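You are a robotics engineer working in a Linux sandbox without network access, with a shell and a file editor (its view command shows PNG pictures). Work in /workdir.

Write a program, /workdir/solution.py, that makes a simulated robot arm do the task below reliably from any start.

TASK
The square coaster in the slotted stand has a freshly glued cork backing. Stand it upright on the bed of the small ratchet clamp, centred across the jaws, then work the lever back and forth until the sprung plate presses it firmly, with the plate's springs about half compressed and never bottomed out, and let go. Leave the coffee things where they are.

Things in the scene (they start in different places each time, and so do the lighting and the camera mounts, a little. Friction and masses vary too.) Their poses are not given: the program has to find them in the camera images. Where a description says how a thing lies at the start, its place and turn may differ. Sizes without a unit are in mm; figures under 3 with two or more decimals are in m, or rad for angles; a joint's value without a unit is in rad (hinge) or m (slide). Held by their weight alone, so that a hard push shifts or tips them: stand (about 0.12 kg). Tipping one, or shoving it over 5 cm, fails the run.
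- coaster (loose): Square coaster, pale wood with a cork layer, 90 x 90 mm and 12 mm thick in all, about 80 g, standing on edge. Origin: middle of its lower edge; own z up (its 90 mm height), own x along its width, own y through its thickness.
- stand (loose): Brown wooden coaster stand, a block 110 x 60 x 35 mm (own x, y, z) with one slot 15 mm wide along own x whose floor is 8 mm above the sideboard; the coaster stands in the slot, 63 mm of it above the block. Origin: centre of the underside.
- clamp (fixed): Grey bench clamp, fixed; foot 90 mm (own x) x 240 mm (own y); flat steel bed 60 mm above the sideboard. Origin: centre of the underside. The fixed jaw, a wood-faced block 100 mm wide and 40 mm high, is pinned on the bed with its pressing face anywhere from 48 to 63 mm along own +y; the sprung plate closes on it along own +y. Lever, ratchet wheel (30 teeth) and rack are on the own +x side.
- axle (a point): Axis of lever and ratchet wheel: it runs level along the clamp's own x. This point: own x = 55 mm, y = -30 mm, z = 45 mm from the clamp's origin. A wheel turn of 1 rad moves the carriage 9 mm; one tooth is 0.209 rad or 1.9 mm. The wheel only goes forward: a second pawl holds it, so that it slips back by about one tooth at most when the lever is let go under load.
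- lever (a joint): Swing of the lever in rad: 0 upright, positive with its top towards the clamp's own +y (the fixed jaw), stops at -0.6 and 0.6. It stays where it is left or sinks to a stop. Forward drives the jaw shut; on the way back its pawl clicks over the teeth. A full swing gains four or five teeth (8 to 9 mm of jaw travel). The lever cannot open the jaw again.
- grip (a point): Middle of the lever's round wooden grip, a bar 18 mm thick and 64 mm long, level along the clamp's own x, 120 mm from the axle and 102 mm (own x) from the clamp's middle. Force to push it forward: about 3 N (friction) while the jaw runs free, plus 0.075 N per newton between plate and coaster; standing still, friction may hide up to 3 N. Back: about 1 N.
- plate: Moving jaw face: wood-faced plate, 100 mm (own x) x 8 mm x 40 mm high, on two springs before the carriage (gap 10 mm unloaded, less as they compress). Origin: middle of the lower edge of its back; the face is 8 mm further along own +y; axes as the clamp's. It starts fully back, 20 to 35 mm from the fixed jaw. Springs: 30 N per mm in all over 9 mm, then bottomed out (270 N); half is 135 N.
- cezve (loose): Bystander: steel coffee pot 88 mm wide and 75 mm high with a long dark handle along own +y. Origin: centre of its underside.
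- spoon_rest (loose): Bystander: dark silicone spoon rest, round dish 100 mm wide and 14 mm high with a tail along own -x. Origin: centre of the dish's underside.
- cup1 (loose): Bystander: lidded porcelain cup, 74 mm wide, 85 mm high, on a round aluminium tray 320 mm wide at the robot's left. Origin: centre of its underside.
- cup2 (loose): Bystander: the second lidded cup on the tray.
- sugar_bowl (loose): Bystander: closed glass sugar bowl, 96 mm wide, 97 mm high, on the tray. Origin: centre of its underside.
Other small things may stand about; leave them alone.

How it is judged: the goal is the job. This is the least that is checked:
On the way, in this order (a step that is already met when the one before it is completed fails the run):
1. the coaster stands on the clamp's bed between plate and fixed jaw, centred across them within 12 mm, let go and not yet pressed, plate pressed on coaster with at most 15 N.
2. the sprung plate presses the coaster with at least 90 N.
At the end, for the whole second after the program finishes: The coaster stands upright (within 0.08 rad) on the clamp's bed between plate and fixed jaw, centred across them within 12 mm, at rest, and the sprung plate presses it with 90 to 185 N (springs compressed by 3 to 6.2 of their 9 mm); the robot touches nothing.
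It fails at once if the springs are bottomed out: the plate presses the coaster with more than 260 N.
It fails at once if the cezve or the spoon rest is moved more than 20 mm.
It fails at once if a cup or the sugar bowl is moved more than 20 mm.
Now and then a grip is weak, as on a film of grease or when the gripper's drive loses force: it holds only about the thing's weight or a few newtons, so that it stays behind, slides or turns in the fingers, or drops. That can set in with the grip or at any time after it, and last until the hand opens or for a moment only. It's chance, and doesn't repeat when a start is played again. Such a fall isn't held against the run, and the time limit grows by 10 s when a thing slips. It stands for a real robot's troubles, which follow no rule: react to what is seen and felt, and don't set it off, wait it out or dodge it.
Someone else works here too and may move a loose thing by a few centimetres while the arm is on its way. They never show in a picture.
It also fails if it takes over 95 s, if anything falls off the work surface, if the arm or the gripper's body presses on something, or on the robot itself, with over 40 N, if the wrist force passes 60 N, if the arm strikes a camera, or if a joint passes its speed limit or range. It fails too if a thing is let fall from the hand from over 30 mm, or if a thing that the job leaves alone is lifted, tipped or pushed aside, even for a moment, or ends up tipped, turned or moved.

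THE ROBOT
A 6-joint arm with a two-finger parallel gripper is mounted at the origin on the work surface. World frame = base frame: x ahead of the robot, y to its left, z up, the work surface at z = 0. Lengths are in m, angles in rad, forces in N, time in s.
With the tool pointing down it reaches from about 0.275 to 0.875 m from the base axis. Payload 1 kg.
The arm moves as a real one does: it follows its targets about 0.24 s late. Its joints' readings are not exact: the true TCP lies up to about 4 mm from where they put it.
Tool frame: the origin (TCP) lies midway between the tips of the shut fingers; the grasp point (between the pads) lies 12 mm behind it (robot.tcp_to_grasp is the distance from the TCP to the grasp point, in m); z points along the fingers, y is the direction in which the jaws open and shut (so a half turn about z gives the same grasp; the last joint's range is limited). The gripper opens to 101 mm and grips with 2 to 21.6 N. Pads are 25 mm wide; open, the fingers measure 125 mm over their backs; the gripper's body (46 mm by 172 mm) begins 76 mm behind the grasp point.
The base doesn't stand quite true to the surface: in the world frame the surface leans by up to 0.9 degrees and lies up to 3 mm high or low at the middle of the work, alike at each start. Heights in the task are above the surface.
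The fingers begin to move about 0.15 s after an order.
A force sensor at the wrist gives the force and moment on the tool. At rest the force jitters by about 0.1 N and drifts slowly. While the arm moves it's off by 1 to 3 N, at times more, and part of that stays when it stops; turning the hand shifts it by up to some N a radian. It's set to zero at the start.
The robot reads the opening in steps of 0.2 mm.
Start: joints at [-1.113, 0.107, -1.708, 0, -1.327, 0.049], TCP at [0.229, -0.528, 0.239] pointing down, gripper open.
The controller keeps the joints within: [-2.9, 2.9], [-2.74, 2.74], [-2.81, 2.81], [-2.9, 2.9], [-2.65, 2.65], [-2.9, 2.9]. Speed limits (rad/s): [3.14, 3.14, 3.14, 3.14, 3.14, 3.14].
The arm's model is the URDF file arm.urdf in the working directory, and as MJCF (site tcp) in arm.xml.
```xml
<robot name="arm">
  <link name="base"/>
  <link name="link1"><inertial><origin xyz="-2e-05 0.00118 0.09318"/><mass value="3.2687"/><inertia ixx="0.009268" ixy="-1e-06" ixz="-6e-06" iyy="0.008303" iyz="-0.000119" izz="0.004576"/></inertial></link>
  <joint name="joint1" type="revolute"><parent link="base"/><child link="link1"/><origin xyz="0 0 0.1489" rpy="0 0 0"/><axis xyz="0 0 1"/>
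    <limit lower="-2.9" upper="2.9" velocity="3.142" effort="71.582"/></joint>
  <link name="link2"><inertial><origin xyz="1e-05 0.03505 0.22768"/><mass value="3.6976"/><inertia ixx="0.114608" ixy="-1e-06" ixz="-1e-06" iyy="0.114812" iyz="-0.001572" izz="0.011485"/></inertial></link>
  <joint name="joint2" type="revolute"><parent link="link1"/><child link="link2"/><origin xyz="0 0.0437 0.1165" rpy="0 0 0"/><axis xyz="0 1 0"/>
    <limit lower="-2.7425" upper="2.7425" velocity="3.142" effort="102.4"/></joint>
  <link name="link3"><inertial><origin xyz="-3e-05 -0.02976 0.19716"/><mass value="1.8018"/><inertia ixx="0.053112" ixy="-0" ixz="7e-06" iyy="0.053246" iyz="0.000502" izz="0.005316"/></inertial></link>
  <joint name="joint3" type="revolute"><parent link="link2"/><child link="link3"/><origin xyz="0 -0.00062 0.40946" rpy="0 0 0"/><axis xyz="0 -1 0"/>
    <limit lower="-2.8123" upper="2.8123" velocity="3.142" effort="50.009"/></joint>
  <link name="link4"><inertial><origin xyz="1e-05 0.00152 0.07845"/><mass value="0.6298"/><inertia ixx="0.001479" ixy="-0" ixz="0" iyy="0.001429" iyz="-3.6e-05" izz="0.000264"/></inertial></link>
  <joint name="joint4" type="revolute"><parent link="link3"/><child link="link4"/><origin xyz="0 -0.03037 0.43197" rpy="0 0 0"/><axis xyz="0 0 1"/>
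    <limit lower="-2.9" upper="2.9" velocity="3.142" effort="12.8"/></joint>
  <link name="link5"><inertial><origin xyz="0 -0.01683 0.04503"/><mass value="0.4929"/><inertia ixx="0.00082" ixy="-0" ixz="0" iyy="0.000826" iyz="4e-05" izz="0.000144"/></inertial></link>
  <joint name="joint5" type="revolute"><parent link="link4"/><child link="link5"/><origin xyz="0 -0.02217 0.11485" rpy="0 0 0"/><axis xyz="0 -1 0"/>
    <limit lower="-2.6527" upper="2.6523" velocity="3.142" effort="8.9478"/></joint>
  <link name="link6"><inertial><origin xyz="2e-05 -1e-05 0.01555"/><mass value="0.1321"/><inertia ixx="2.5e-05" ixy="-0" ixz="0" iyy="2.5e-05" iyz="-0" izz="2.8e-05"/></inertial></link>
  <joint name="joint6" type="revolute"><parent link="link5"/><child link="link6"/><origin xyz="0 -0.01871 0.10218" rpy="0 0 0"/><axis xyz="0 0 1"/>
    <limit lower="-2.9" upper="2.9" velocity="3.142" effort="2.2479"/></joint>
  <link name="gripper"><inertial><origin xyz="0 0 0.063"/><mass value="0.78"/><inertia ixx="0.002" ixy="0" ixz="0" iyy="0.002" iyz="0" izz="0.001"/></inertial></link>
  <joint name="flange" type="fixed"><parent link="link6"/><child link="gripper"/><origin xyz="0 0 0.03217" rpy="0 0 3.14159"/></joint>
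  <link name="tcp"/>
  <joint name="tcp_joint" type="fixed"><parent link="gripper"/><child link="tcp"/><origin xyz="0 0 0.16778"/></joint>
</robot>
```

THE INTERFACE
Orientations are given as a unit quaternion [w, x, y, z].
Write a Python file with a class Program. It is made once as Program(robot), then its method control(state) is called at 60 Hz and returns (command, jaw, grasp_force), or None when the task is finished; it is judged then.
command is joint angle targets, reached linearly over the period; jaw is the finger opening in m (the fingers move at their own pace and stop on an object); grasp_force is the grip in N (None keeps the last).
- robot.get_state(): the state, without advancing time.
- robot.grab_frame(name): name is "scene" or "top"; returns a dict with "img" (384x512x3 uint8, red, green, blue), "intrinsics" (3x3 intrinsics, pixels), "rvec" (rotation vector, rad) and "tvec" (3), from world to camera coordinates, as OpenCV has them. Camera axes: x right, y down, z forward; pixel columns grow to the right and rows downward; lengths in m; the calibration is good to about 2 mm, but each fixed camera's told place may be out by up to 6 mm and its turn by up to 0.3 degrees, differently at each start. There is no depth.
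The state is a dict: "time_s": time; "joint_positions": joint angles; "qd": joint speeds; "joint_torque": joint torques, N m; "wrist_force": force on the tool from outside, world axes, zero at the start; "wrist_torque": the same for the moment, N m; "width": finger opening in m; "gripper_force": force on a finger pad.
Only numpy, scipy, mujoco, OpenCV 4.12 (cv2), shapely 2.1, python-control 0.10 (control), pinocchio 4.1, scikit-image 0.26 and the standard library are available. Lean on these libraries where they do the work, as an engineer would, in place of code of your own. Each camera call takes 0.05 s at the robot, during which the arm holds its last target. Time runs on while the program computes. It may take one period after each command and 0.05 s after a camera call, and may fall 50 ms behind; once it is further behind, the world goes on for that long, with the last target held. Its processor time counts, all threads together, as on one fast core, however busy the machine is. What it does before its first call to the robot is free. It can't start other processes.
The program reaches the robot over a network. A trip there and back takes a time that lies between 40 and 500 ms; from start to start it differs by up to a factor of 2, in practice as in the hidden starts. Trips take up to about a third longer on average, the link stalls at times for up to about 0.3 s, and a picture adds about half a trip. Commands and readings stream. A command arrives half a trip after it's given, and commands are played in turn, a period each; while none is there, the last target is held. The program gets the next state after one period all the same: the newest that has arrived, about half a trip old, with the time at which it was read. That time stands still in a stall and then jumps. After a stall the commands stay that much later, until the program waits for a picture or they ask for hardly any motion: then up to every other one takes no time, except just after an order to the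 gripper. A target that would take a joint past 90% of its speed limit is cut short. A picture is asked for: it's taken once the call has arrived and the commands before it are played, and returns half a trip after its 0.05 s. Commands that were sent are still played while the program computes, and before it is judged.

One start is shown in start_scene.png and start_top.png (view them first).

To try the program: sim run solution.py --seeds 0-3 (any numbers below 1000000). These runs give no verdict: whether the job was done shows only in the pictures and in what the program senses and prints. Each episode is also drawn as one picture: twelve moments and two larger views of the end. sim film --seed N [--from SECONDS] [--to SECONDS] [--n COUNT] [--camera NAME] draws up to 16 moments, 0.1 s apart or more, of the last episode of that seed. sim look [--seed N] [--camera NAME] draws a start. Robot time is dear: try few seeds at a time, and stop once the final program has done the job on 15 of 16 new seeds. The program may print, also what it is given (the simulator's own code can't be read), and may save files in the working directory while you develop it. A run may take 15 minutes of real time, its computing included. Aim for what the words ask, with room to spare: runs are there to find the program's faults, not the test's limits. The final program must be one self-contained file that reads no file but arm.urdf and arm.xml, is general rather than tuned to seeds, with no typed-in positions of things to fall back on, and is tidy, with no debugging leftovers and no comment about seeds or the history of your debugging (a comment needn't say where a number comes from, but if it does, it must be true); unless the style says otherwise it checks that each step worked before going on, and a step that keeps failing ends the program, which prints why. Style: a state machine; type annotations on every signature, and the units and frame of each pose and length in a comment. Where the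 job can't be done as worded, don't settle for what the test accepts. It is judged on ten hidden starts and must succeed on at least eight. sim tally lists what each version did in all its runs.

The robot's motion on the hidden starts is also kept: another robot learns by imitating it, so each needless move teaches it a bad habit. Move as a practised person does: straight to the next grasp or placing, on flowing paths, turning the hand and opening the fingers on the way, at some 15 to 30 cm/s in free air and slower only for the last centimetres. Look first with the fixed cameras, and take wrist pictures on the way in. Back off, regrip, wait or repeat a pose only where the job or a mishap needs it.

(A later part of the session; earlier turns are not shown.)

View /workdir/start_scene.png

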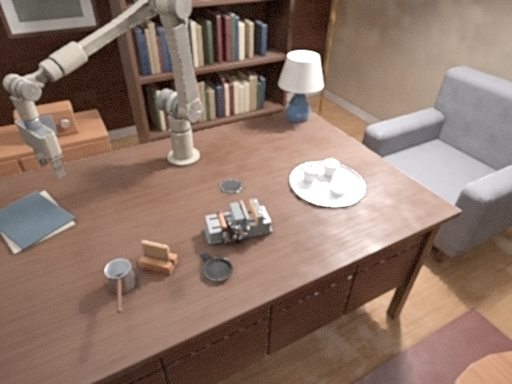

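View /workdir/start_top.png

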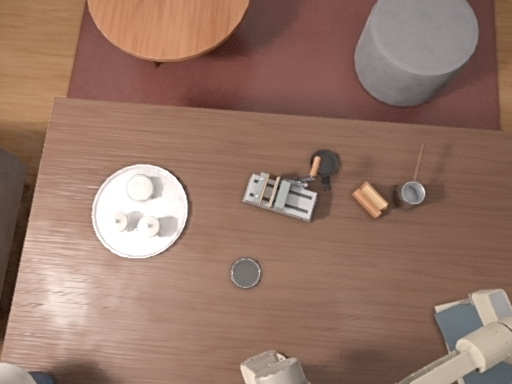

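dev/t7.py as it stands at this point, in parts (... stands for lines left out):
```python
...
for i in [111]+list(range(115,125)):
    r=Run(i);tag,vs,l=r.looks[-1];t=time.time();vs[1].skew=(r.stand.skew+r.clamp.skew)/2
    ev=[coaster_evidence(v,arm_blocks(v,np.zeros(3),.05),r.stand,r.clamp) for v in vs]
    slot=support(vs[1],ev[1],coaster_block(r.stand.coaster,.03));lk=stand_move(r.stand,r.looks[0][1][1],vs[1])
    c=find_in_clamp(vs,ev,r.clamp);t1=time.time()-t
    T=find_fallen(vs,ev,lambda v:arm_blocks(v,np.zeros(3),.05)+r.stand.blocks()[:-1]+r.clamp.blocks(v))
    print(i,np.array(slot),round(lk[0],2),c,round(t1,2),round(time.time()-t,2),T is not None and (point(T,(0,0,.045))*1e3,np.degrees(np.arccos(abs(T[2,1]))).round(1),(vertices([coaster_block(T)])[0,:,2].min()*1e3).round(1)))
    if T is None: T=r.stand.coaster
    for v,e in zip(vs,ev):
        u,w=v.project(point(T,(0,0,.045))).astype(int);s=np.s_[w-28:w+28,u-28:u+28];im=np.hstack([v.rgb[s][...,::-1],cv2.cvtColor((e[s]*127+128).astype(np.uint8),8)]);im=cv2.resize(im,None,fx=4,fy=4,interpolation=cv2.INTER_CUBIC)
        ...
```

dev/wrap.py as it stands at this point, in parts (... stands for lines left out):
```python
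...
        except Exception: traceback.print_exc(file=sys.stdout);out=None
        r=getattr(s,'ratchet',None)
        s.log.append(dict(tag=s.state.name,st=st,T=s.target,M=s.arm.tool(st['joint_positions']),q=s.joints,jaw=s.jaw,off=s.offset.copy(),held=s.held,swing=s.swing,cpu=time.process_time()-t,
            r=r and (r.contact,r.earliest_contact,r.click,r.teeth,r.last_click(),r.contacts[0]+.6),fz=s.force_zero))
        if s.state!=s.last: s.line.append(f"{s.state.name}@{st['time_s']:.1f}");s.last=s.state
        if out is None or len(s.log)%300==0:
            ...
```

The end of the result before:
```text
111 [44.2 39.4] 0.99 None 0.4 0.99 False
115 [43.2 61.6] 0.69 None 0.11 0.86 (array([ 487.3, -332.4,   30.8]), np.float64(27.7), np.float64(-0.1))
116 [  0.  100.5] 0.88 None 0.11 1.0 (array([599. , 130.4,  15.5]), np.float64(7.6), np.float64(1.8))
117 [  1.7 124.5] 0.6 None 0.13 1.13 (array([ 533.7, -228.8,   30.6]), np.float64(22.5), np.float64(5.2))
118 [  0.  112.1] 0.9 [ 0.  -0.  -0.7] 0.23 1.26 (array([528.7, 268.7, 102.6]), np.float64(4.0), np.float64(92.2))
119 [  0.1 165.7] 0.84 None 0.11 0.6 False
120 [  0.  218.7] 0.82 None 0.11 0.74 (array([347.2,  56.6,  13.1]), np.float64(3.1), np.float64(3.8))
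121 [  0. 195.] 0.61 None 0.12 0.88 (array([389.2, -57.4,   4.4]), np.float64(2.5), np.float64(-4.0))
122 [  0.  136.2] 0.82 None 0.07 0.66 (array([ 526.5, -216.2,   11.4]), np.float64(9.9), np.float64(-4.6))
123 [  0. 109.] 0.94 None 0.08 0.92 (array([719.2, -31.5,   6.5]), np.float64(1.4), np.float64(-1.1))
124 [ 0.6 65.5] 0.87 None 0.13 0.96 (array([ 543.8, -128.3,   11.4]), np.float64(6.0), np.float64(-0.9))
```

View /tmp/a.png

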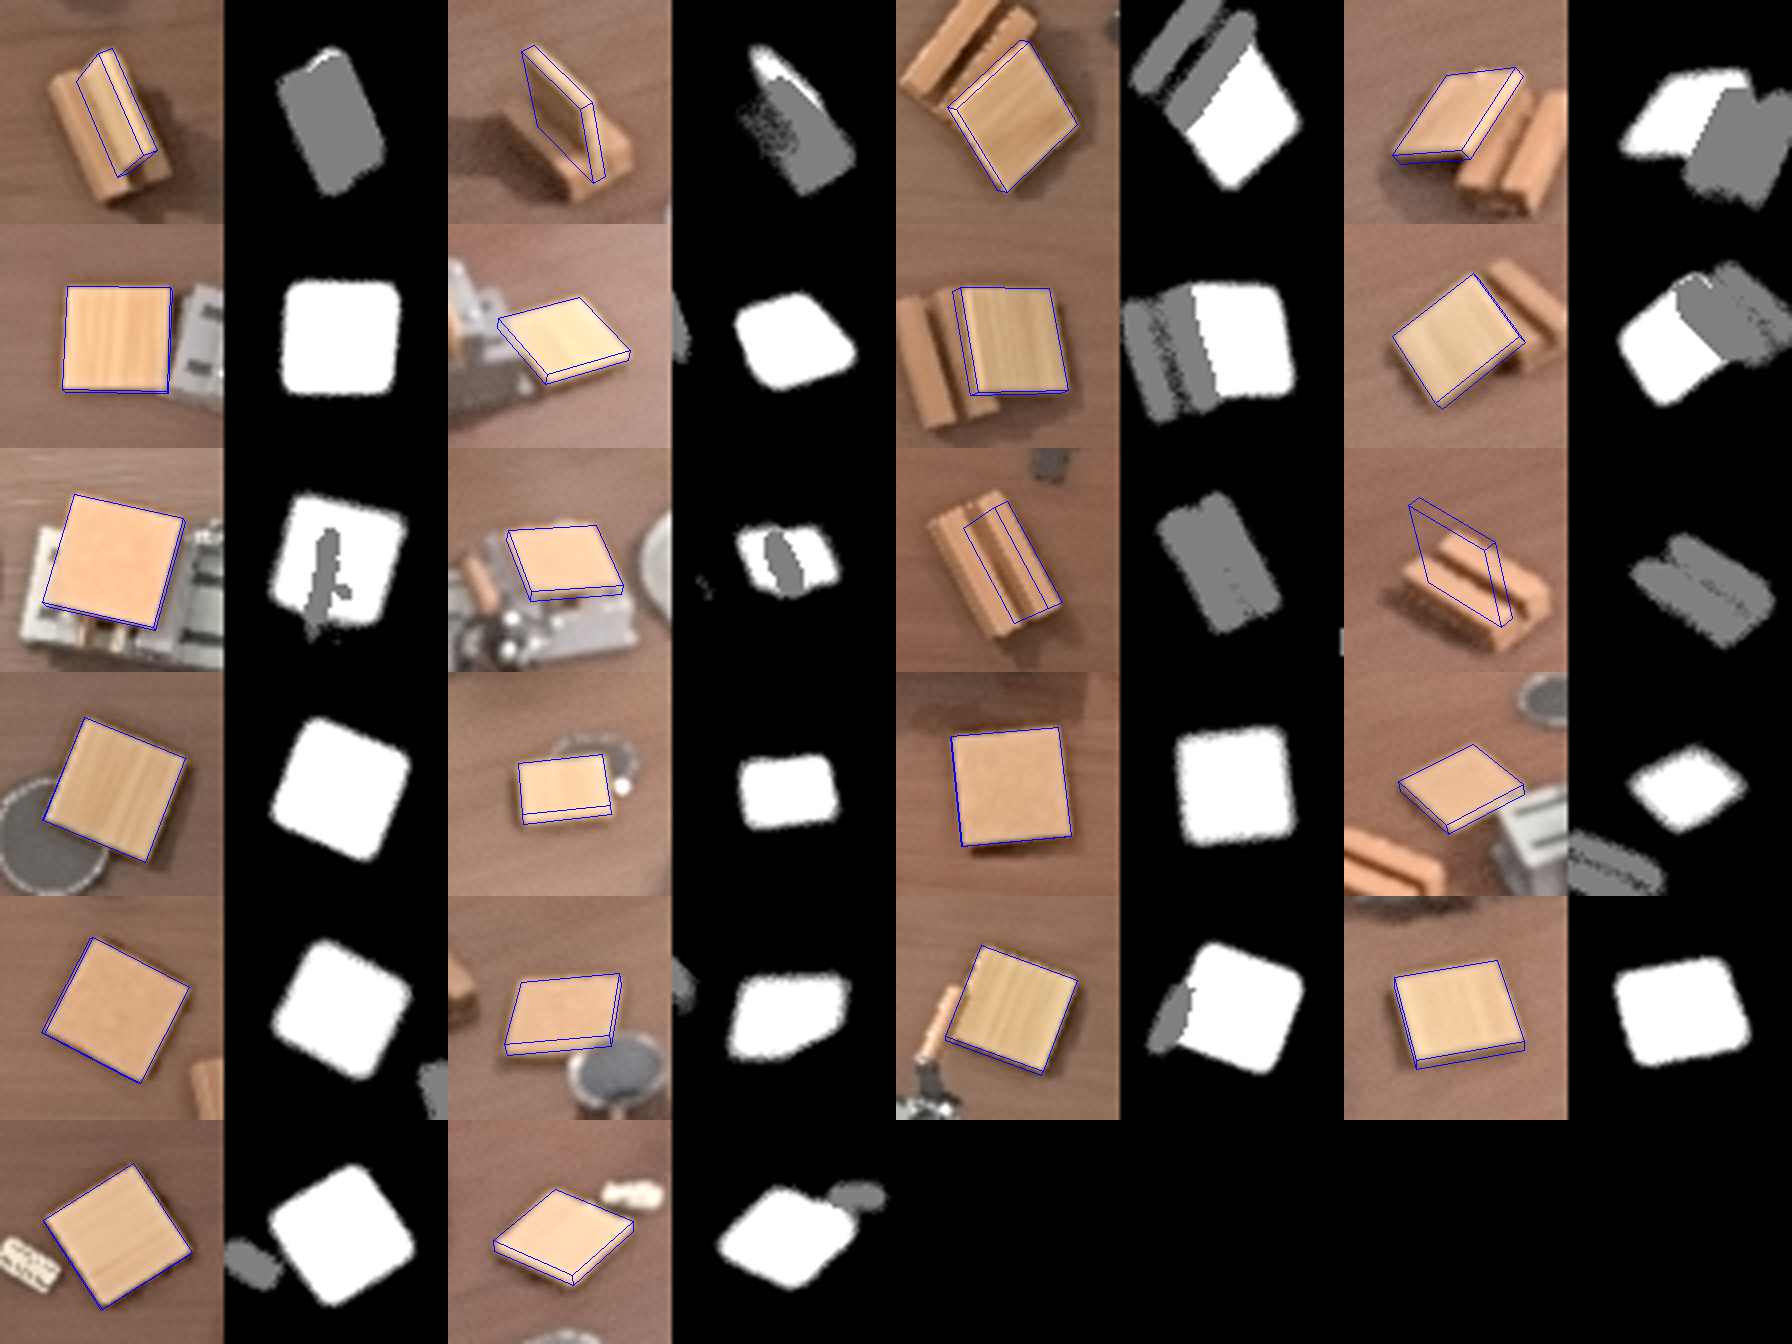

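```bash
cd /workdir; python - <<'E'
exec(open('/workdir/dev/ed.py').read())
between("def outline(","def support(",'''def outline(view: View, blocks: Sequence[Block], margin: int = 0) -> Array:
    """Mask of the pixels that the blocks take, grown by a margin (px)."""
    mask = np.zeros(view.rgb.shape[:2], np.uint8)
    for pixels in view.project(vertices(blocks)):
        cv2.fillConvexPoly(mask, cv2.convexHull(np.round(pixels * 16).astype(np.int32)), 1, shift=4)
    return cv2.dilate(mask, np.ones((2 * margin + 1,) * 2)) > 0


def wood_evidence(view: View) -> Array:
    """For each pixel, from -1 (no pale wood) to 1 (pale wood), in light and in shade."""
    lab = to_lab(cv2.GaussianBlur(view.rgb, (3, 3), 0.7))
    board = np.median(view.sample(lab, plan_cells(0.0)[WORK_AREA][::7]), 0)
    yellower = (lab[..., 2] - lab[..., 1] * board[2] / board[1]) * 70 / (lab[..., 0] + 16)
    return np.clip((yellower - 7) / 3, -1, 1)


def coaster_evidence(view: View, arm: Sequence[Block], stand: Stand, clamp: Clamp) -> Array:
    """As `wood_evidence`, but 0 where the arm or some other wooden thing is."""
    evidence = wood_evidence(view)
    other = cv2.dilate(wood_evidence(view.earlier), np.ones((3, 3))) > 0
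    other &= ~outline(view, [coaster_block(stand.coaster)], 2)
    other |= outline(view, [*stand.blocks()[:-1], clamp.blocks(view)[-1]], 1)
    evidence[(other & (evidence > 0)) | outline(view, arm, 3)] = 0
    return evidence


''')
rep('''def vertices(''','''def plan_cells(height: float) -> Array:
    """The points (m, seen frame) of the plan at a height (m) above the surface."""
    return np.dstack([PLAN_X, PLAN_Y, np.full_like(PLAN_X, height)])


def vertices(''')
rep('''        cells = np.dstack([PLAN_X, PLAN_Y, np.full_like(PLAN_X, height)])
        return to_lab(cv2.remap(self.rgb, self.project(cells).astype(np.float32), None,
                                cv2.INTER_LINEAR, borderMode=cv2.BORDER_REPLICATE))
''','''        pixels = self.project(plan_cells(height)).astype(np.float32)
        return to_lab(cv2.remap(self.rgb, pixels, None, cv2.INTER_LINEAR,
                                borderMode=cv2.BORDER_REPLICATE))
''')
rep('''def find_in_clamp(''','''def is_in_slot(scene: View, stand: Stand) -> bool:
    """Whether the coaster sticks out of the stand."""
    evidence = wood_evidence(scene) * ~outline(scene, stand.blocks()[:-1], 1)
    in_favour, against = support(scene, evidence, coaster_block(stand.coaster, 0.03))
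    return in_favour > max(10, against)


def find_in_clamp(''')
rep('''    if in_favour < max(60, 2.5 * against):
''','''    above = Block(clamp.seat, (-65, 65), (-80, 80), (40, 60))
    nearby = sum(support(*pair, above)[0] for pair in zip(views, evidence))
    if in_favour < max(40, 1.5 * against, 0.6 * nearby):
''')
rep('''    cells = [np.dstack([PLAN_X, PLAN_Y, 0 * PLAN_X + z])[WORK_AREA]
             for z in (0.006, 0.025, 0.045, 0.075, 0.106)]
    cells = np.concatenate(cells)
''','''    cells = np.concatenate([plan_cells(z)[WORK_AREA] for z in (0.006, 0.025, 0.045, 0.075, 0.106)])
''')
between("    starts = [np.r_[middle, heading","    rough = coaster_at(",'''    steps = np.diag([0.008, 0.008, 0.008, 0.15, 0.15, 0.15])
    results = []
    for slope in (0.0, 0.45, 0.9, np.pi / 2):
        start = min((np.r_[middle, heading, slope, 0] for heading in np.arange(16) * np.pi / 8),
                    key=cost)
        results.append(optimize.minimize(cost, start, method="Nelder-Mead", options={
            "initial_simplex": np.r_[[start], start + steps], "maxfev": 200}))
    best = min(results, key=lambda result: result.fun)
    if best.fun > -120:
        return None
''')
between("    return refined(fit(","# ----------",'''    found = refined(fit(views, lambda values, view: [coaster_block(refined(values)), *others[view]],
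                        np.zeros(6), [MM] * 3 + [0.025] * 3, [0.006] * 3 + [0.15] * 3, 12))
    middle = point(found, (0, 0, SIDE / 2))
    if abs(found[2, 1]) < np.cos(0.2) or middle[2] > 0.018:
        return found
    # So low and so nearly level, it lies flat on the surface.
    ray = views[0].eye - middle
    middle += ray * (THICKNESS / 2 - middle[2]) / ray[2]
    flat = on_surface((*middle[:2], np.arctan2(found[1, 0], found[0, 0])))
    return flat @ pose((0, -SIDE / 2, THICKNESS / 2), (-np.pi / 2, 0, 0))


# ---------------------------------------------------------------------------------------------
# Grasps

@dataclass
class Grasp:
    coaster: Array                 # pose, seen frame
    held: Array                    # pose of the coaster, tool frame
    opening: float                 # m, of the fingers on the way in
    skew: Array                    # m, the scene camera's skew here
    in_slot: bool = False

    @property
    def by_edges(self) -> bool:
        """Whether the pads bear on two edges of the coaster and not on its faces."""
        return abs(self.held[1, 0]) > 0.5

    @property
    def tool(self) -> Array:
        """Tool pose, seen frame."""
        return self.coaster @ np.linalg.inv(self.held)


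def both_ways(tool: Array) -> list[Array]:
    """Coaster poses (tool frame) for a tool pose (coaster frame) and for its half turn."""
    return [np.linalg.inv(tool), np.linalg.inv(tool @ HALF_TURN)]


PINCHES = both_ways(pose((0, 0, SIDE - GRASP_DEPTH)) @ POINT_DOWN)


def edge_holds(slant: float) -> list[Array]:
    """Coaster poses (tool frame), held by its side edges above the height of the jaws.

    The hand is on the coaster's +y side, slanted (rad) from its face's normal towards its top.
    """
    cos, sin = np.cos(slant), np.sin(slant)
    tool = pose((0, min(0.0, PAD_HALF_WIDTH * sin - THICKNESS / 2 - 0.004),
                 JAW_TOP - BED + 0.011 + PAD_HALF_WIDTH * cos))
    tool[:3, :3] = np.transpose([(0, sin, -cos), (1, 0, 0), (0, -cos, -sin)])
    return both_ways(tool)


def grasps_of_fallen(coaster: Array, skew: Array) -> list[Grasp]:
    """All grasps from above of the coaster at a pose (seen frame), whichever edge ends on top."""
    centre = pose((0, 0, SIDE / 2))
    grasps = []
    for quarter in range(4):
        for flip in (np.eye(4), HALF_TURN):
            frame = (coaster @ centre @ pose(rotvec=(0, quarter * np.pi / 2, 0)) @ flip
                     @ np.linalg.inv(centre))
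            if frame[2, 2] > np.cos(0.4):
                grasps += [Grasp(frame, held, OPEN, skew) for held in PINCHES]
            grasps += [Grasp(frame, held, WIDE_OPEN, skew)
                       for slant in np.radians([25, 45, 65, 90]) for held in edge_holds(slant)]
    return [grasp for grasp in grasps if -grasp.tool[2, 2] > np.cos(0.95)]


def crowding(grasp: Grasp, solids: Sequence[Block], top: View, grey: Array) -> float:
    """How much of the open hand would be in the surface, in solids or over grey things."""
    pad = grasp.opening / 2
    fingers = product((-PAD_HALF_WIDTH, 0, PAD_HALF_WIDTH), (-pad - 0.012, -pad, pad, pad + 0.012),
                      np.linspace(-0.09, 0, 10))
    housing = product((-0.023, 0, 0.023), np.linspace(-0.086, 0.086, 11), (-0.09, -0.13, -0.17))
    points = point(grasp.tool, [*fingers, *housing])
    count = (points[:, 2] < -0.009).sum() * 5 + (top.sample(grey, points) & (points[:, 2] < 0.1)).sum() / 5
    for block in solids:
        own = point(np.linalg.inv(block.frame), points) / MM
        low, high = np.transpose([block.x, block.y, block.z])
        count += ((own > low - 3) & (own < high + 3)).all(1).sum()
    return float(count)


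''')
rep("from dataclasses import dataclass\n","from dataclasses import dataclass, replace\nfrom itertools import product\n")
rep("GRASP_DEPTH = 0.036 ","PAD_HALF_WIDTH = 0.0125            # m\nSTAND_OFF = 0.064                  # m back along the fingers from a grasp, where the hand is measured\nGRASP_DEPTH = 0.036 ")
rep('''def greyness(lab: Array) -> Array:
    """0 to 1 on a plan: bright, colourless and narrower than the tray."""
    light = lab[..., 0]
    saturation = np.hypot(lab[..., 1], lab[..., 2]) / (light + 16)
    grey = (np.clip(5 * (0.62 - saturation / np.median(saturation)), 0, 1)
            * np.clip(5 * (light / np.median(light) - 0.7), 0, 1)).astype(np.float32)
    grey = cv2.morphologyEx(grey, cv2.MORPH_CLOSE, np.ones((5, 5)))
''','''def greyness(lab: Array) -> Array:
    """0 to 1: less coloured than the sideboard."""
    saturation = np.hypot(lab[..., 1], lab[..., 2]) / (lab[..., 0] + 16)
    return np.clip(5 * (0.62 - saturation / np.median(saturation)), 0, 1)


def clampness(plan: Array) -> Array:
    """0 to 1 on a plan in Lab colours: grey, not dark and narrower than the tray."""
    light = np.clip(5 * (plan[..., 0] / np.median(plan[..., 0]) - 0.7), 0, 1)
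    grey = cv2.morphologyEx((greyness(plan) * light).astype(np.float32), cv2.MORPH_CLOSE,
                            np.ones((5, 5)))
''')
rep("find(greyness(top.plan(0.04)))","find(clampness(top.plan(0.04)))")
rep("    FIND_COASTER = enum.auto()\n","    FIND_COASTER = enum.auto()\n    FIND_LEVER = enum.auto()\n")
rep("State.FIND_COASTER: self.find_coaster}","State.FIND_COASTER: self.find_coaster, State.FIND_LEVER: self.find_lever_again}")
rep("State.GRASP: self.grasp,","State.GRASP: self.grip,")
rep('''        self.ratchet: Ratchet
''','''        self.grasp: Grasp
        self.ratchet: Ratchet | None = None
''')
rep('''        self.coaster = np.eye(4)                   # pose to grasp it at, seen frame
        self.held = np.eye(4)                      # pose of the coaster, tool frame
''','''        self.measured_at_clamp = False             # whether `offset` holds at the clamp
''')
rep("        self.doubtful = False                      # the coaster may have moved in the fingers\n","        self.set_down_well = False                 # the bed was felt at the expected height\n")
rep('''        size = abs(self.held[1, :2]) @ (SIDE, THICKNESS)
''','''        size = SIDE if self.grasp.by_edges else THICKNESS
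''')
rep('''            self.command(target)
            yield
        return True
''','''            before = self.joints
            self.command(target)
            periods = int(abs(self.joints - before).max() / (JOINT_SPEED * PERIOD)) + 1
            for self.joints in np.linspace(before, self.joints, periods + 1)[1:]:
                yield
        return True
''')
rep("LAG = 0.32 ","JOINT_SPEED = 2.2                  # rad/s\nLAG = 0.32 ")
between("    def nearer(","    def rise(",'''    def nearer(self, *options: Array) -> Array:
        """Of equivalent tool poses (world), the one that needs the least joint travel."""
        return min(options, key=lambda option: self.arm.travel(self.joints, option)[0])

''')
between("        return State.APPROACH\n\n    def pinch_pose","    def lever_pose(",'''        self.aim_at_slot()
        return State.APPROACH

    def aim_at_upright(self, coaster: Array, opening: float, skew: Array, in_slot: bool) -> None:
        """Choose the pinch, with an opening (m), of the coaster standing at a pose (seen frame)."""
        self.grasp = min((Grasp(coaster, held, opening, skew, in_slot) for held in PINCHES),
                         key=lambda grasp: self.arm.travel(self.joints, grasp.tool)[0])

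    def aim_at_slot(self) -> None:
        pads = point(self.stand.coaster, (0, 0, SIDE - GRASP_DEPTH + PAD_DEPTH))
        coaster = self.stand.frame.copy()
        coaster[:3, 3] = *pads[:2], SLOT_FLOOR
        self.aim_at_upright(coaster, OPEN, self.stand.skew, True)

    def grasp_pose(self, back: float = 0.0) -> Array:
        """Tool pose (world) of the grasp, or a distance (m) back from it along the fingers."""
        return self.in_world(self.grasp.tool) @ pose((0, 0, -back))

    def arm_in(self, view: View) -> list[Block]:
        return arm_blocks(view, self.offset, self.reading["width"])

    def check_slot(self, views: Sequence[View]) -> bool:
        """Follow the stand if it has been moved, and aim at the coaster if that is in it."""
        old, scene = self.stand, views[1]
        scene.skew = old.skew
        likeness, move = stand_move(old, self.stand_view, scene)
        if likeness > 0.96 and np.linalg.norm(move) < 0.002:
            self.aim_at_slot()
            return True
        if likeness < 0.5:
            return False
        arms = {view: hiding(self.arm_in(view)) for view in views}

        def stand_of(values: Array) -> Stand:
            return replace(old, frame=on_surface(values), along=values[3], lean=values[4])

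        start = np.r_[old.frame[:2, 3] + move[:2], np.arctan2(old.frame[1, 0], old.frame[0, 0]),
                      old.along, old.lean]
        stand = stand_of(fit(views, lambda values, view: stand_of(values).blocks() + arms[view], start,
                             [MM, MM, 0.025, MM, 0.015], [0.01, 0.01, 0.3, 0.003, 0.02], 12))
        if not is_in_slot(scene, stand):
            self.stand = replace(old, frame=stand_of(start).frame) if likeness > 0.8 else old
            return False
        self.stand, self.stand_view = stand, scene
        self.aim_at_slot()
        return True

    def approach(self) -> Step:
        """Go above the coaster; there measure the hand and see if anything has been moved."""
        self.jaw = self.grasp.opening
        above = self.grasp_pose(STAND_OFF)
        drop = np.clip(0.6 * (self.target[2, 3] - above[2, 3]), 0.01, 0.06)
        if not self.grasp.in_slot:
            drop = max(self.target[2, 3] - above[2, 3], 0.03)
        yield from self.follow(flowing_path(self.target, [above[:3, 3] + drop * UP], above))
        if not self.grasp.in_slot:
            yield from self.wait(0.5, self.arrived)
        top, scene = self.look(self.grasp.skew)
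        # Over the stand, the forearm hides the hand from the top camera.
        self.offset = measure_hand(scene, None if self.grasp.in_slot else top, self.reading["width"])
        self.measured_at_clamp = False
        if self.grasp.in_slot:
            contrast, lever = find_lever(top, self.clamp.frame)
            if contrast > 0.35 and abs(lever - self.clamp.lever) > 0.06:
                self.clamp.lever = lever
            if not self.check_slot([top, scene]):
                self.setback("the coaster is no longer where it was")
                return State.FIND_COASTER
        return State.GRASP

    def grip(self) -> Step:
        """Come down round the coaster and close the fingers on it."""
        goal, by_edges = self.grasp_pose(), self.grasp.by_edges
        via = [self.grasp_pose(STAND_OFF - nearer)[:3, 3] for nearer in (0.008, 0.028)]
        self.zero_force()

        def felt() -> bool:
            return self.force @ goal[:3, 2] < (-4 if by_edges else -7)

        path = flowing_path(self.target, via, goal, 0.15, (0.0, 0.4), 0.03 * by_edges)
        if (yield from self.follow(path, felt, feeling=True)) and by_edges:
            yield from self.wait(LAG + 0.2, felt)
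        if felt():
            # Beside a lying coaster the fingertips are meant to reach what it lies on.
            if not by_edges or np.linalg.norm(self.tool[:3, 3] - goal[:3, 3]) > 0.0095:
                self.setback("a finger landed on something")
                return State.FIND_COASTER
            yield from self.rise(0.001)
            yield from self.wait(LAG)
            self.grasp.held = np.linalg.inv(self.tool) @ self.in_world(self.grasp.coaster)
        self.jaw = 0.0
        if (yield from self.wait(1.4, lambda: self.holding() and self.reading["gripper_force"] > 0.5)):
            self.setback("the fingers did not close on the coaster")
            return State.FIND_COASTER
        return State.CARRY

    def seat_pose(self, grasp: Grasp, height: float = 0.0, across: float = 0.0) -> Array:
        """Tool pose (world) that has the coaster above its seat and across the gap from it (m)."""
        seat = self.in_world(self.clamp.seat) @ pose((0, across, height))
        to_tool = np.linalg.inv(grasp.held)
        if grasp.by_edges:         # the slanted hand has room only on the fixed jaw's side
            return seat @ to_tool
        return self.nearer(seat @ to_tool, seat @ HALF_TURN @ to_tool)

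    def carry(self) -> Step:
        """Lift the coaster and bring it above the gap, inside the lever or else over it."""
        start, goal = self.target[:3, 3], self.seat_pose(self.grasp, CARRY_HEIGHT - BED)
        clamp = self.in_world(self.clamp.frame)
        level = np.r_[start[:2], goal[2, 3] + 0.01]
        origin, end = (point(np.linalg.inv(clamp), place) for place in (level, goal[:3, 3]))
        gate = np.array([-0.03, grip_centre(self.clamp.lever)[1] - 0.06, origin[2]])
        via = [start + 0.01 * UP]
        if self.grasp.in_slot and origin[1] < gate[1]:
            via.append(level)
            if np.interp(gate[1], (origin[1], end[1]), (origin[0], end[0])) > gate[0]:
                via.append(point(clamp, gate))
        elif self.grasp.by_edges or np.linalg.norm(origin - end) > 0.05:
            via += [level + 0.06 * UP, goal[:3, 3] + 0.07 * UP]

        def feeble() -> bool:
            """The grip has lost its force while the coaster is still down in its place."""
            return (self.reading["gripper_force"] < GRIP_FORCE / 2 and self.holding()
                    and self.target[2, 3] - start[2] < 0.022)

        yield
        path = flowing_path(self.target, via, goal, turning=(0.2, 0.8))
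        if (yield from self.follow(path, lambda: feeble() or not self.holding())):
            return State.INSERT
        if self.holding():
            self.setback("the grip is weak")
            self.jaw = self.grasp.opening
            yield from self.follow(flowing_path(self.target, [], self.target_at(start)))
            yield from self.wait(0.6, lambda: not self.holding())
            return State.CLOSE
        self.setback("the coaster slipped out of the fingers")
        return State.FIND_COASTER

    def insert(self) -> Step:
        """Measure the hand against the clamp, then lower the coaster until the bed is felt."""
        grasp = self.grasp
        yield from self.wait(0.5, lambda: self.arrived(0.003 if grasp.by_edges else 0.012))
        top, scene = self.look(self.clamp.skew)
        self.offset = measure_hand(scene, top, self.reading["width"])
        self.measured_at_clamp = True
        if grasp.by_edges and self.holding():
            # Pads on its edges do not square the coaster as pads on its faces do.
            slip = measure_slip([top, scene], self.offset, SIDE, grasp.held,
                                lambda view: self.clamp.blocks(view)[-2:])
            grasp.held = slipped(grasp.held, slip)
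            if abs(slip[2]) > 0.12:
                self.setback("the coaster has turned in the fingers")
                hover = self.seat_pose(grasp, CARRY_HEIGHT - BED)
                yield from self.follow(flowing_path(self.target, [], hover))
                return State.INSERT
        across = (0, -0.004, 0.004, -0.008, 0.008)[self.tries["the coaster missed the gap"]]
        seat = self.seat_pose(grasp, 0.0, across)
        via = [seat[:3, 3] + (JAW_TOP - BED + height) * UP for height in (0.025, 0.008)]
        self.zero_force()

        def felt() -> bool:
            return self.force[2] > 3.0 or not self.holding()

        path = flowing_path(self.target, via, pose(-0.002 * UP) @ seat, 0.12, (0.0, 0.35), 0.05)
        if (yield from self.follow(path, felt, feeling=True)):
            path = flowing_path(self.target, [], pose(-0.008 * UP) @ seat, 0.012)
            if (yield from self.follow(path, felt, feeling=True)):
                yield from self.wait(LAG, felt)
        if not self.holding():
            self.setback("the coaster slipped out of the fingers")
            return State.FIND_COASTER
        height = self.tool[2, 3] - seat[2, 3]
        if height > JAW_TOP - BED - 0.008:
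            self.setback("the coaster missed the gap")
            yield from self.rise(0.025)
            return State.INSERT
        self.set_down_well = felt() and abs(height) < 0.005 and not grasp.by_edges
        return State.RELEASE

    def release(self) -> Step:
        """Take the pressure off the bed and open the fingers."""
        yield from self.rise(0.0)
        self.jaw = WIDE_OPEN if self.grasp.by_edges else OPEN
        if (yield from self.wait(1.0, lambda: not self.holding())):
            raise GiveUp("the fingers do not open")
        return State.TAKE_LEVER if self.set_down_well else State.FIND_COASTER

''')
# closing is a state of its own, so that a weak grip can be taken again
rep('''        self.jaw = 0.0
        if (yield from self.wait(1.4''','''        return State.CLOSE

    def close(self) -> Step:
        """Close the fingers on the coaster."""
        self.jaw = 0.0
        if (yield from self.wait(1.4''')
rep('''"""Come down round the coaster and close the fingers on it."""''','''"""Come down round the coaster with open fingers."""''')
rep("    def grip(self) -> Step:","    def descend(self) -> Step:")
s=s.replace("State.GRASP: self.grip,","State.DESCEND: self.descend,\n            State.CLOSE: self.close,").replace("State.GRASP","State.DESCEND").replace("    GRASP = enum.auto()\n","    DESCEND = enum.auto()\n    CLOSE = enum.auto()\n")
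rep("self.target_at(start)","gripped")
rep("        start, goal = self.target[:3, 3], self.seat_pose(self.grasp, CARRY_HEIGHT - BED)\n","        gripped, goal = self.target, self.seat_pose(self.grasp, CARRY_HEIGHT - BED)\n        start = gripped[:3, 3]\n")
rep('''            return (self.reading["gripper_force"] < GRIP_FORCE / 2 and self.holding()
                    and self.target[2, 3] - start[2] < 0.022)

        yield
''','''            return (self.reading["gripper_force"] < GRIP_FORCE / 2
                    and 0.001 < self.target[2, 3] - start[2] < 0.022)

''')
between("        start = self.target[:3, 3]\n        level = clamp[2, 3] + AXLE_Z","    def feel_lever(",'''        start, goal = self.target[:3, 3], self.lever_pose(self.swing)
        level = clamp[2, 3] + AXLE_Z + LEVER_LENGTH + GRIP_RADIUS + 0.02
        via = [np.r_[start[:2], height] for height in (level - 0.03, level) if height > start[2]]
        via += [self.lever_pose(self.swing, clear)[:3, 3] for clear in (0.06, 0.02)]
        self.jaw = OPEN

        def blocked() -> bool:
            return (self.force @ goal[:3, 2] < -10
                    and np.linalg.norm(self.tool[:3, 3] - goal[:3, 3]) < 0.035)

        self.zero_force()
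        if (yield from self.follow(flowing_path(self.target, via, goal, 0.25, (0.3, 0.85)), blocked)):
            self.jaw = CAGE
            yield from self.wait(1.0, lambda: blocked() or self.reading["width"] < CAGE + 0.02)
        if blocked():
            self.setback("a finger landed on the lever")
            return State.FIND_LEVER
        self.zero_force()
        if self.ratchet is None:
            self.ratchet = Ratchet(self.swing, (self.clamp.jaw - PLATE_FACE - THICKNESS) / FEED)
        elif self.ratchet.stroke:
            self.ratchet.swung_back(self.reached, self.swing)
        self.stroke_start = self.reached = self.swing
        return State.PUSH if self.swing < 0.2 else State.PULL

''')
rep('''    def __init__(self, expected_contact: float) -> None:
        self.contacts = expected_contact + np.arange(-0.6, 1.0, 0.008)      # wheel angles
''','''    def __init__(self, lever: float, free_turn: float) -> None:
        """From the lever's first angle and the wheel's turn to contact, as the pictures have it."""
        self.contacts = lever + np.arange(max(free_turn - 0.7, 0.5), free_turn + 1.1, 0.008)
''')
rep("        self.teeth += int((front - back - self.SLIP_BACK) // TOOTH)","        self.teeth += max(int((front - back - self.SLIP_BACK) // TOOTH), 0)")
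rep('''        if driving and angle == self.reached and angle < SWING:
''','''        if driving and angle == self.reached and angle < SWING and push > 0.3:
''')
rep('''            goal = min(click + PAST_CLICK, LEVER_STOP - 0.04)
            wanted = max((click + PAST_CLICK - heading) / 0.25, CREEP_SPEED)
            if not ratchet.load(click):
                wanted = max((ratchet.ideal() + 0.05 - heading) / 0.25, CREEP_SPEED)
            if click < SWING and ratchet.load(click):
                if heading > goal and angle > click:
                    return State.EASE_OFF
                wanted *= heading < goal
''','''            pressing = ratchet.load(click) > 0
            wanted = max(((click if pressing else ratchet.ideal()) + past - heading) / 0.25,
                         CREEP_SPEED)
            if self.reached > self.stroke_start + 0.45 and not ratchet.stroke:
                self.setback("the lever is not between the fingers")
                return State.FIND_LEVER
            if ratchet.contact == ratchet.contacts[-1] and ratchet.load(angle):
                raise GiveUp("the plate does not meet the coaster")
            if self.feel_lever()[1] > MOST_PUSH:
                return State.EASE_OFF
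            if pressing and click < SWING:
                if heading > click + past and angle > click:
                    return State.EASE_OFF
                wanted *= heading < click + past
''')
rep('''        ratchet, rate = self.ratchet, 0.0
''','''        ratchet, rate = self.ratchet, 0.0
        past = PAST_CLICK + 0.03 * self.tries["the pawl did not catch the tooth"]
''')
rep("UNREAD_FLEX = ","MOST_PUSH = 21.5                   # N at the grip, well short of bottoming the springs\nUNREAD_FLEX = ")
between("    def find_coaster(",None,'''    def step_aside(self, far: bool = False) -> Generator[None, None, None]:
        """Take the arm up and out of the cameras' sight of where the hand is."""
        start = self.target[:3, 3]
        bearing = -1.15 if far else max(np.arctan2(start[1], start[0]) - 0.6, -1.15)
        aside = pose(rotvec=(0, 0, bearing)) @ pose((0.45, 0, 0.26))
        goal = self.nearer(*(aside @ pose(rotvec=(0, 0, quarter * np.pi / 2)) @ POINT_DOWN
                             for quarter in range(4)))
        via = [start + 0.01 * UP, np.r_[start[:2], max(start[2] + 0.02, 0.28)]]
        yield from self.follow(flowing_path(self.target, via, goal, turning=(0.25, 1.0)))

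    def find_coaster(self) -> Step:
        """After a mishap or a doubtful placing, see where the coaster is and go on from there."""
        self.jaw = max(self.jaw, self.grasp.opening)
        if self.holding() or self.reading["gripper_force"] > 0.5:
            yield from self.wait(0.3)
        away = self.target[:3, 3] - self.grasp_pose()[:3, 3]
        if self.grasp.in_slot and np.linalg.norm(away[:2]) < 0.1:
            if away[2] < STAND_OFF - 0.005:
                yield from self.follow(flowing_path(self.target, [], pose(
                    (STAND_OFF - away[2]) * UP) @ self.target))
            if self.check_slot(self.look(self.stand.skew)):
                return State.DESCEND
        yield from self.step_aside(far=self.tries["the coaster is not to be seen"] > 0)
        views = self.look(self.stand.skew)
        if self.check_slot(views):
            return State.APPROACH

        views[1].skew = self.clamp.skew
        evidence = [coaster_evidence(view, self.arm_in(view), self.stand, self.clamp)
                    for view in views]
        stance = find_in_clamp(views, evidence, self.clamp)
        if stance is not None:
            if abs(stance[0]) < 0.007 and abs(stance[2]) < 0.15 and self.measured_at_clamp:
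                return State.TAKE_LEVER
            self.setback("the coaster is not yet square in the clamp")
            self.aim_at_upright(self.clamp.seat @ pose((stance[0], 0, 0)), 0.085, self.clamp.skew, False)
            return State.APPROACH

        def around(view: View) -> list[Block]:
            return self.arm_in(view) + self.stand.blocks()[:-1] + self.clamp.blocks(view)

        views[1].skew = (self.clamp.skew + self.stand.skew) / 2
        coaster = find_fallen(views, evidence, around)
        if coaster is None:
            self.setback("the coaster is not to be seen", 3)
            return State.FIND_COASTER
        self.aim_at_fallen(coaster, *views)
        return State.APPROACH

    def aim_at_fallen(self, coaster: Array, top: View, scene: View) -> None:
        """Choose the roomiest grasp of the coaster (pose, seen frame) that can also be placed."""
        solids = self.stand.blocks()[:-1] + self.clamp.blocks(top)
        grey = (greyness(to_lab(top.rgb)) > 0.5) & ~outline(top, solids + self.arm_in(top), 1)

        def awkwardness(grasp: Grasp) -> float:
            return crowding(grasp, solids, top, grey) + 6 * (1 + grasp.tool[2, 2]) + 3 * grasp.by_edges

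        def cost(grasp: Grasp) -> float:
            there, joints = self.arm.travel(self.joints, grasp.tool)
            onward, _ = self.arm.travel(joints, self.seat_pose(grasp))
            return awkwardness(grasp) + 0.3 * (there + onward)

        grasps = sorted(grasps_of_fallen(coaster, scene.skew), key=awkwardness)[:12]
        best = min(grasps, key=cost, default=None)
        if best is None or cost(best) > 40:
            raise GiveUp("the coaster has fallen where the hand cannot take it")
        self.grasp = best

    def find_lever_again(self) -> Step:
        """Let go of the lever, and see from aside where it stands."""
        self.jaw = OPEN
        yield from self.follow(flowing_path(self.target, [], self.target @ pose((0, 0, -0.05))))
        yield from self.step_aside()
        contrast, self.clamp.lever = find_lever(self.look(self.clamp.skew)[0], self.clamp.frame)
        if contrast < 0.2:
            raise GiveUp("the lever is not to be seen")
        self.lead = 0.0
        return State.TAKE_LEVER
''')
save()
E
sed -i 's/held=s.held/held=getattr(s,"grasp",None) and s.grasp.held,grasp=getattr(s,"grasp",None) and vars(s.grasp).copy()/; s/r.contacts\[0\]+.6/r.contacts[-1]-1.0/' dev/wrap.py
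python - <<'E'
s=open('/workdir/dev/t7.py').read()
s=s.replace("slot=support(vs[1],ev[1],coaster_block(r.stand.coaster,.03))","slot=support(vs[1],wood_evidence(vs[1])*~outline(vs[1],r.stand.blocks()[:-1],1),coaster_block(r.stand.coaster,.03))")
s=s.replace("    if T is None: T=","""    if T is not None:
        p=Program.__new__(Program);p.stand=r.stand;p.clamp=r.clamp;p.offset=np.zeros(3);p.reading=l['st'];p.arm=ARM;p.joints=l['q'];t=time.time()
        try:
            p.aim_at_fallen(T,*vs);g=p.grasp;solids=r.stand.blocks()[:-1]+r.clamp.blocks(vs[0]);print('     grasp',g.by_edges,'tilt',np.degrees(np.arccos(-g.tool[2,2])).round(),g.tool[:3,3]*1e3,crowding(g,solids,vs[0],vs[0].rgb[...,0]<0),round(time.time()-t,2))
        except GiveUp as e: print(e)
    if T is None: T=""")
s+='''
for i in range(102,125):
    r=Run(i);tag,vs,l=r.looks[1];lk=stand_move(r.stand,r.looks[0][1][1],vs[1]);v=vs[1]
    print(i,round(lk[0],2),lk[1]*1e3,np.array(support(v,wood_evidence(v)*~outline(v,r.stand.blocks()[:-1],1),coaster_block(r.stand.coaster,.03))),np.round(find_lever(vs[0],r.clamp.frame),2).tolist(),round(r.clamp.lever,2))
'''
open('/workdir/dev/t7.py','w').write(s)
E
python dev/t7.py
```

View /tmp/a.png

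```text
111 [ 8.5 22.6] 0.99 None 0.37 0.93 False
115 [ 7.6 64.3] 0.69 None 0.14 0.98 (array([ 487.9, -332.4,   31.3]), np.float64(28.1), np.float64(-0.0))
     grasp True tilt 32.0 [ 477.1 -318.1   29.3] 0.0 0.37
116 [ 0. 55.] 0.88 None 0.12 1.02 (array([602.4, 131. ,   6. ]), np.float64(0.0), np.float64(0.0))
     grasp True tilt 25.0 [602.6 148.3   1.3] 0.0 0.39
117 [ 0. 78.] 0.6 None 0.11 0.86 (array([ 533.6, -228.6,   31. ]), np.float64(22.1), np.float64(6.2))
     grasp True tilt 30.0 [ 515.9 -228.7   27.5] 0.0 0.43
118 [ 0. 57.] 0.9 None 0.13 0.69 False
119 [  0. 126.] 0.84 None 0.14 0.61 False
120 [  0. 106.] 0.82 None 0.07 0.52 (array([348.4,  55.9,   6. ]), np.float64(0.0), np.float64(0.0))
     grasp True tilt 25.0 [364.6  49.9   1.3] 0.0 0.21
121 [  0. 128.] 0.61 None 0.08 0.77 (array([389.7, -57.1,   6. ]), np.float64(0.0), np.float64(0.0))
     grasp True tilt 25.0 [406.8 -54.2   1.3] 0.0 0.32
122 [ 0. 63.] 0.82 None 0.14 1.09 (array([ 528.1, -217.8,    6. ]), np.float64(0.0), np.float64(0.0))
     grasp True tilt 25.0 [ 512.4 -210.4    1.3] 0.0 0.38
123 [ 0. 62.] 0.94 None 0.15 1.0 (array([719.4, -31.5,   6. ]), np.float64(0.0), np.float64(0.0))
     grasp True tilt 25.0 [715.  -48.2   1.3] 0.0 0.42
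124 [ 0. 58.] 0.87 None 0.14 1.16 (array([ 546.9, -127.9,    6. ]), np.float64(0.0), np.float64(0.0))
     grasp True tilt 25.0 [ 532.  -136.8    1.3] 0.0 0.42
102 0.95 [0. 0. 0.] [13.8 42.7] [0.62, 0.38] 0.38
103 0.97 [0. 0. 0.] [ 7.5 67.2] [0.46, -0.14] -0.12
104 0.99 [-0.  0.  0.] [16.7  9.9] [0.87, -0.45] -0.43
105 0.99 [ 0. -0. -0.] [ 5.4 26. ] [0.5, -0.34] -0.31
106 0.98 [-0. -0.  0.] [ 0.  34.1] [0.71, 0.26] 0.27
107 0.99 [-0. -0.  0.] [10.7 25.7] [0.46, -0.09] -0.08
108 0.98 [-0.  0.  0.] [ 3.1 14.3] [0.54, 0.34] 0.37
109 0.99 [0. 0. 0.] [ 1.9 27.7] [0.8, -0.1] -0.1
110 0.99 [0. 0. 0.] [ 3.9 53. ] [0.54, -0.32] -0.31
111 0.99 [ 0. -0. -0.] [ 7.6 17.2] [0.5, -0.45] -0.42
112 0.98 [-0.  0.  0.] [ 5.1 15.1] [0.6, -0.12] -0.11
113 0.99 [ 0.  0. -0.] [12.  11.5] [0.79, 0.43] 0.44
114 0.99 [-0.  0.  0.] [17.   8.2] [0.85, -0.45] -0.43
115 0.99 [ 4.4 -1.2  0. ] [40.6 15.7] [0.74, -0.33] -0.32
116 0.99 [-0. -0.  0.] [18.6  7.8] [0.78, 0.36] 0.37
117 0.98 [0. 0. 0.] [11.1 24.7] [0.44, -0.5] -0.47
118 0.99 [0. 0. 0.] [ 0.  43.7] [0.5, -0.36] -0.34
119 0.97 [0. 0. 0.] [12.1 64.5] [0.46, -0.14] -0.12
120 0.97 [6.5 1.6 0. ] [ 1.2 62.3] [0.4, 0.24] 0.26
121 0.94 [0. 0. 0.] [11.7 43.8] [0.62, 0.36] 0.38
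122 0.98 [ 0. -0.  0.] [ 1.4 29.1] [0.59, 0.12] 0.13
123 0.99 [-0.  0.  0.] [10.  15.6] [0.67, 0.09] 0.1
124 0.99 [-0. -0.  0.] [ 3.6 13.8] [0.74, 0.1] 0.11
```

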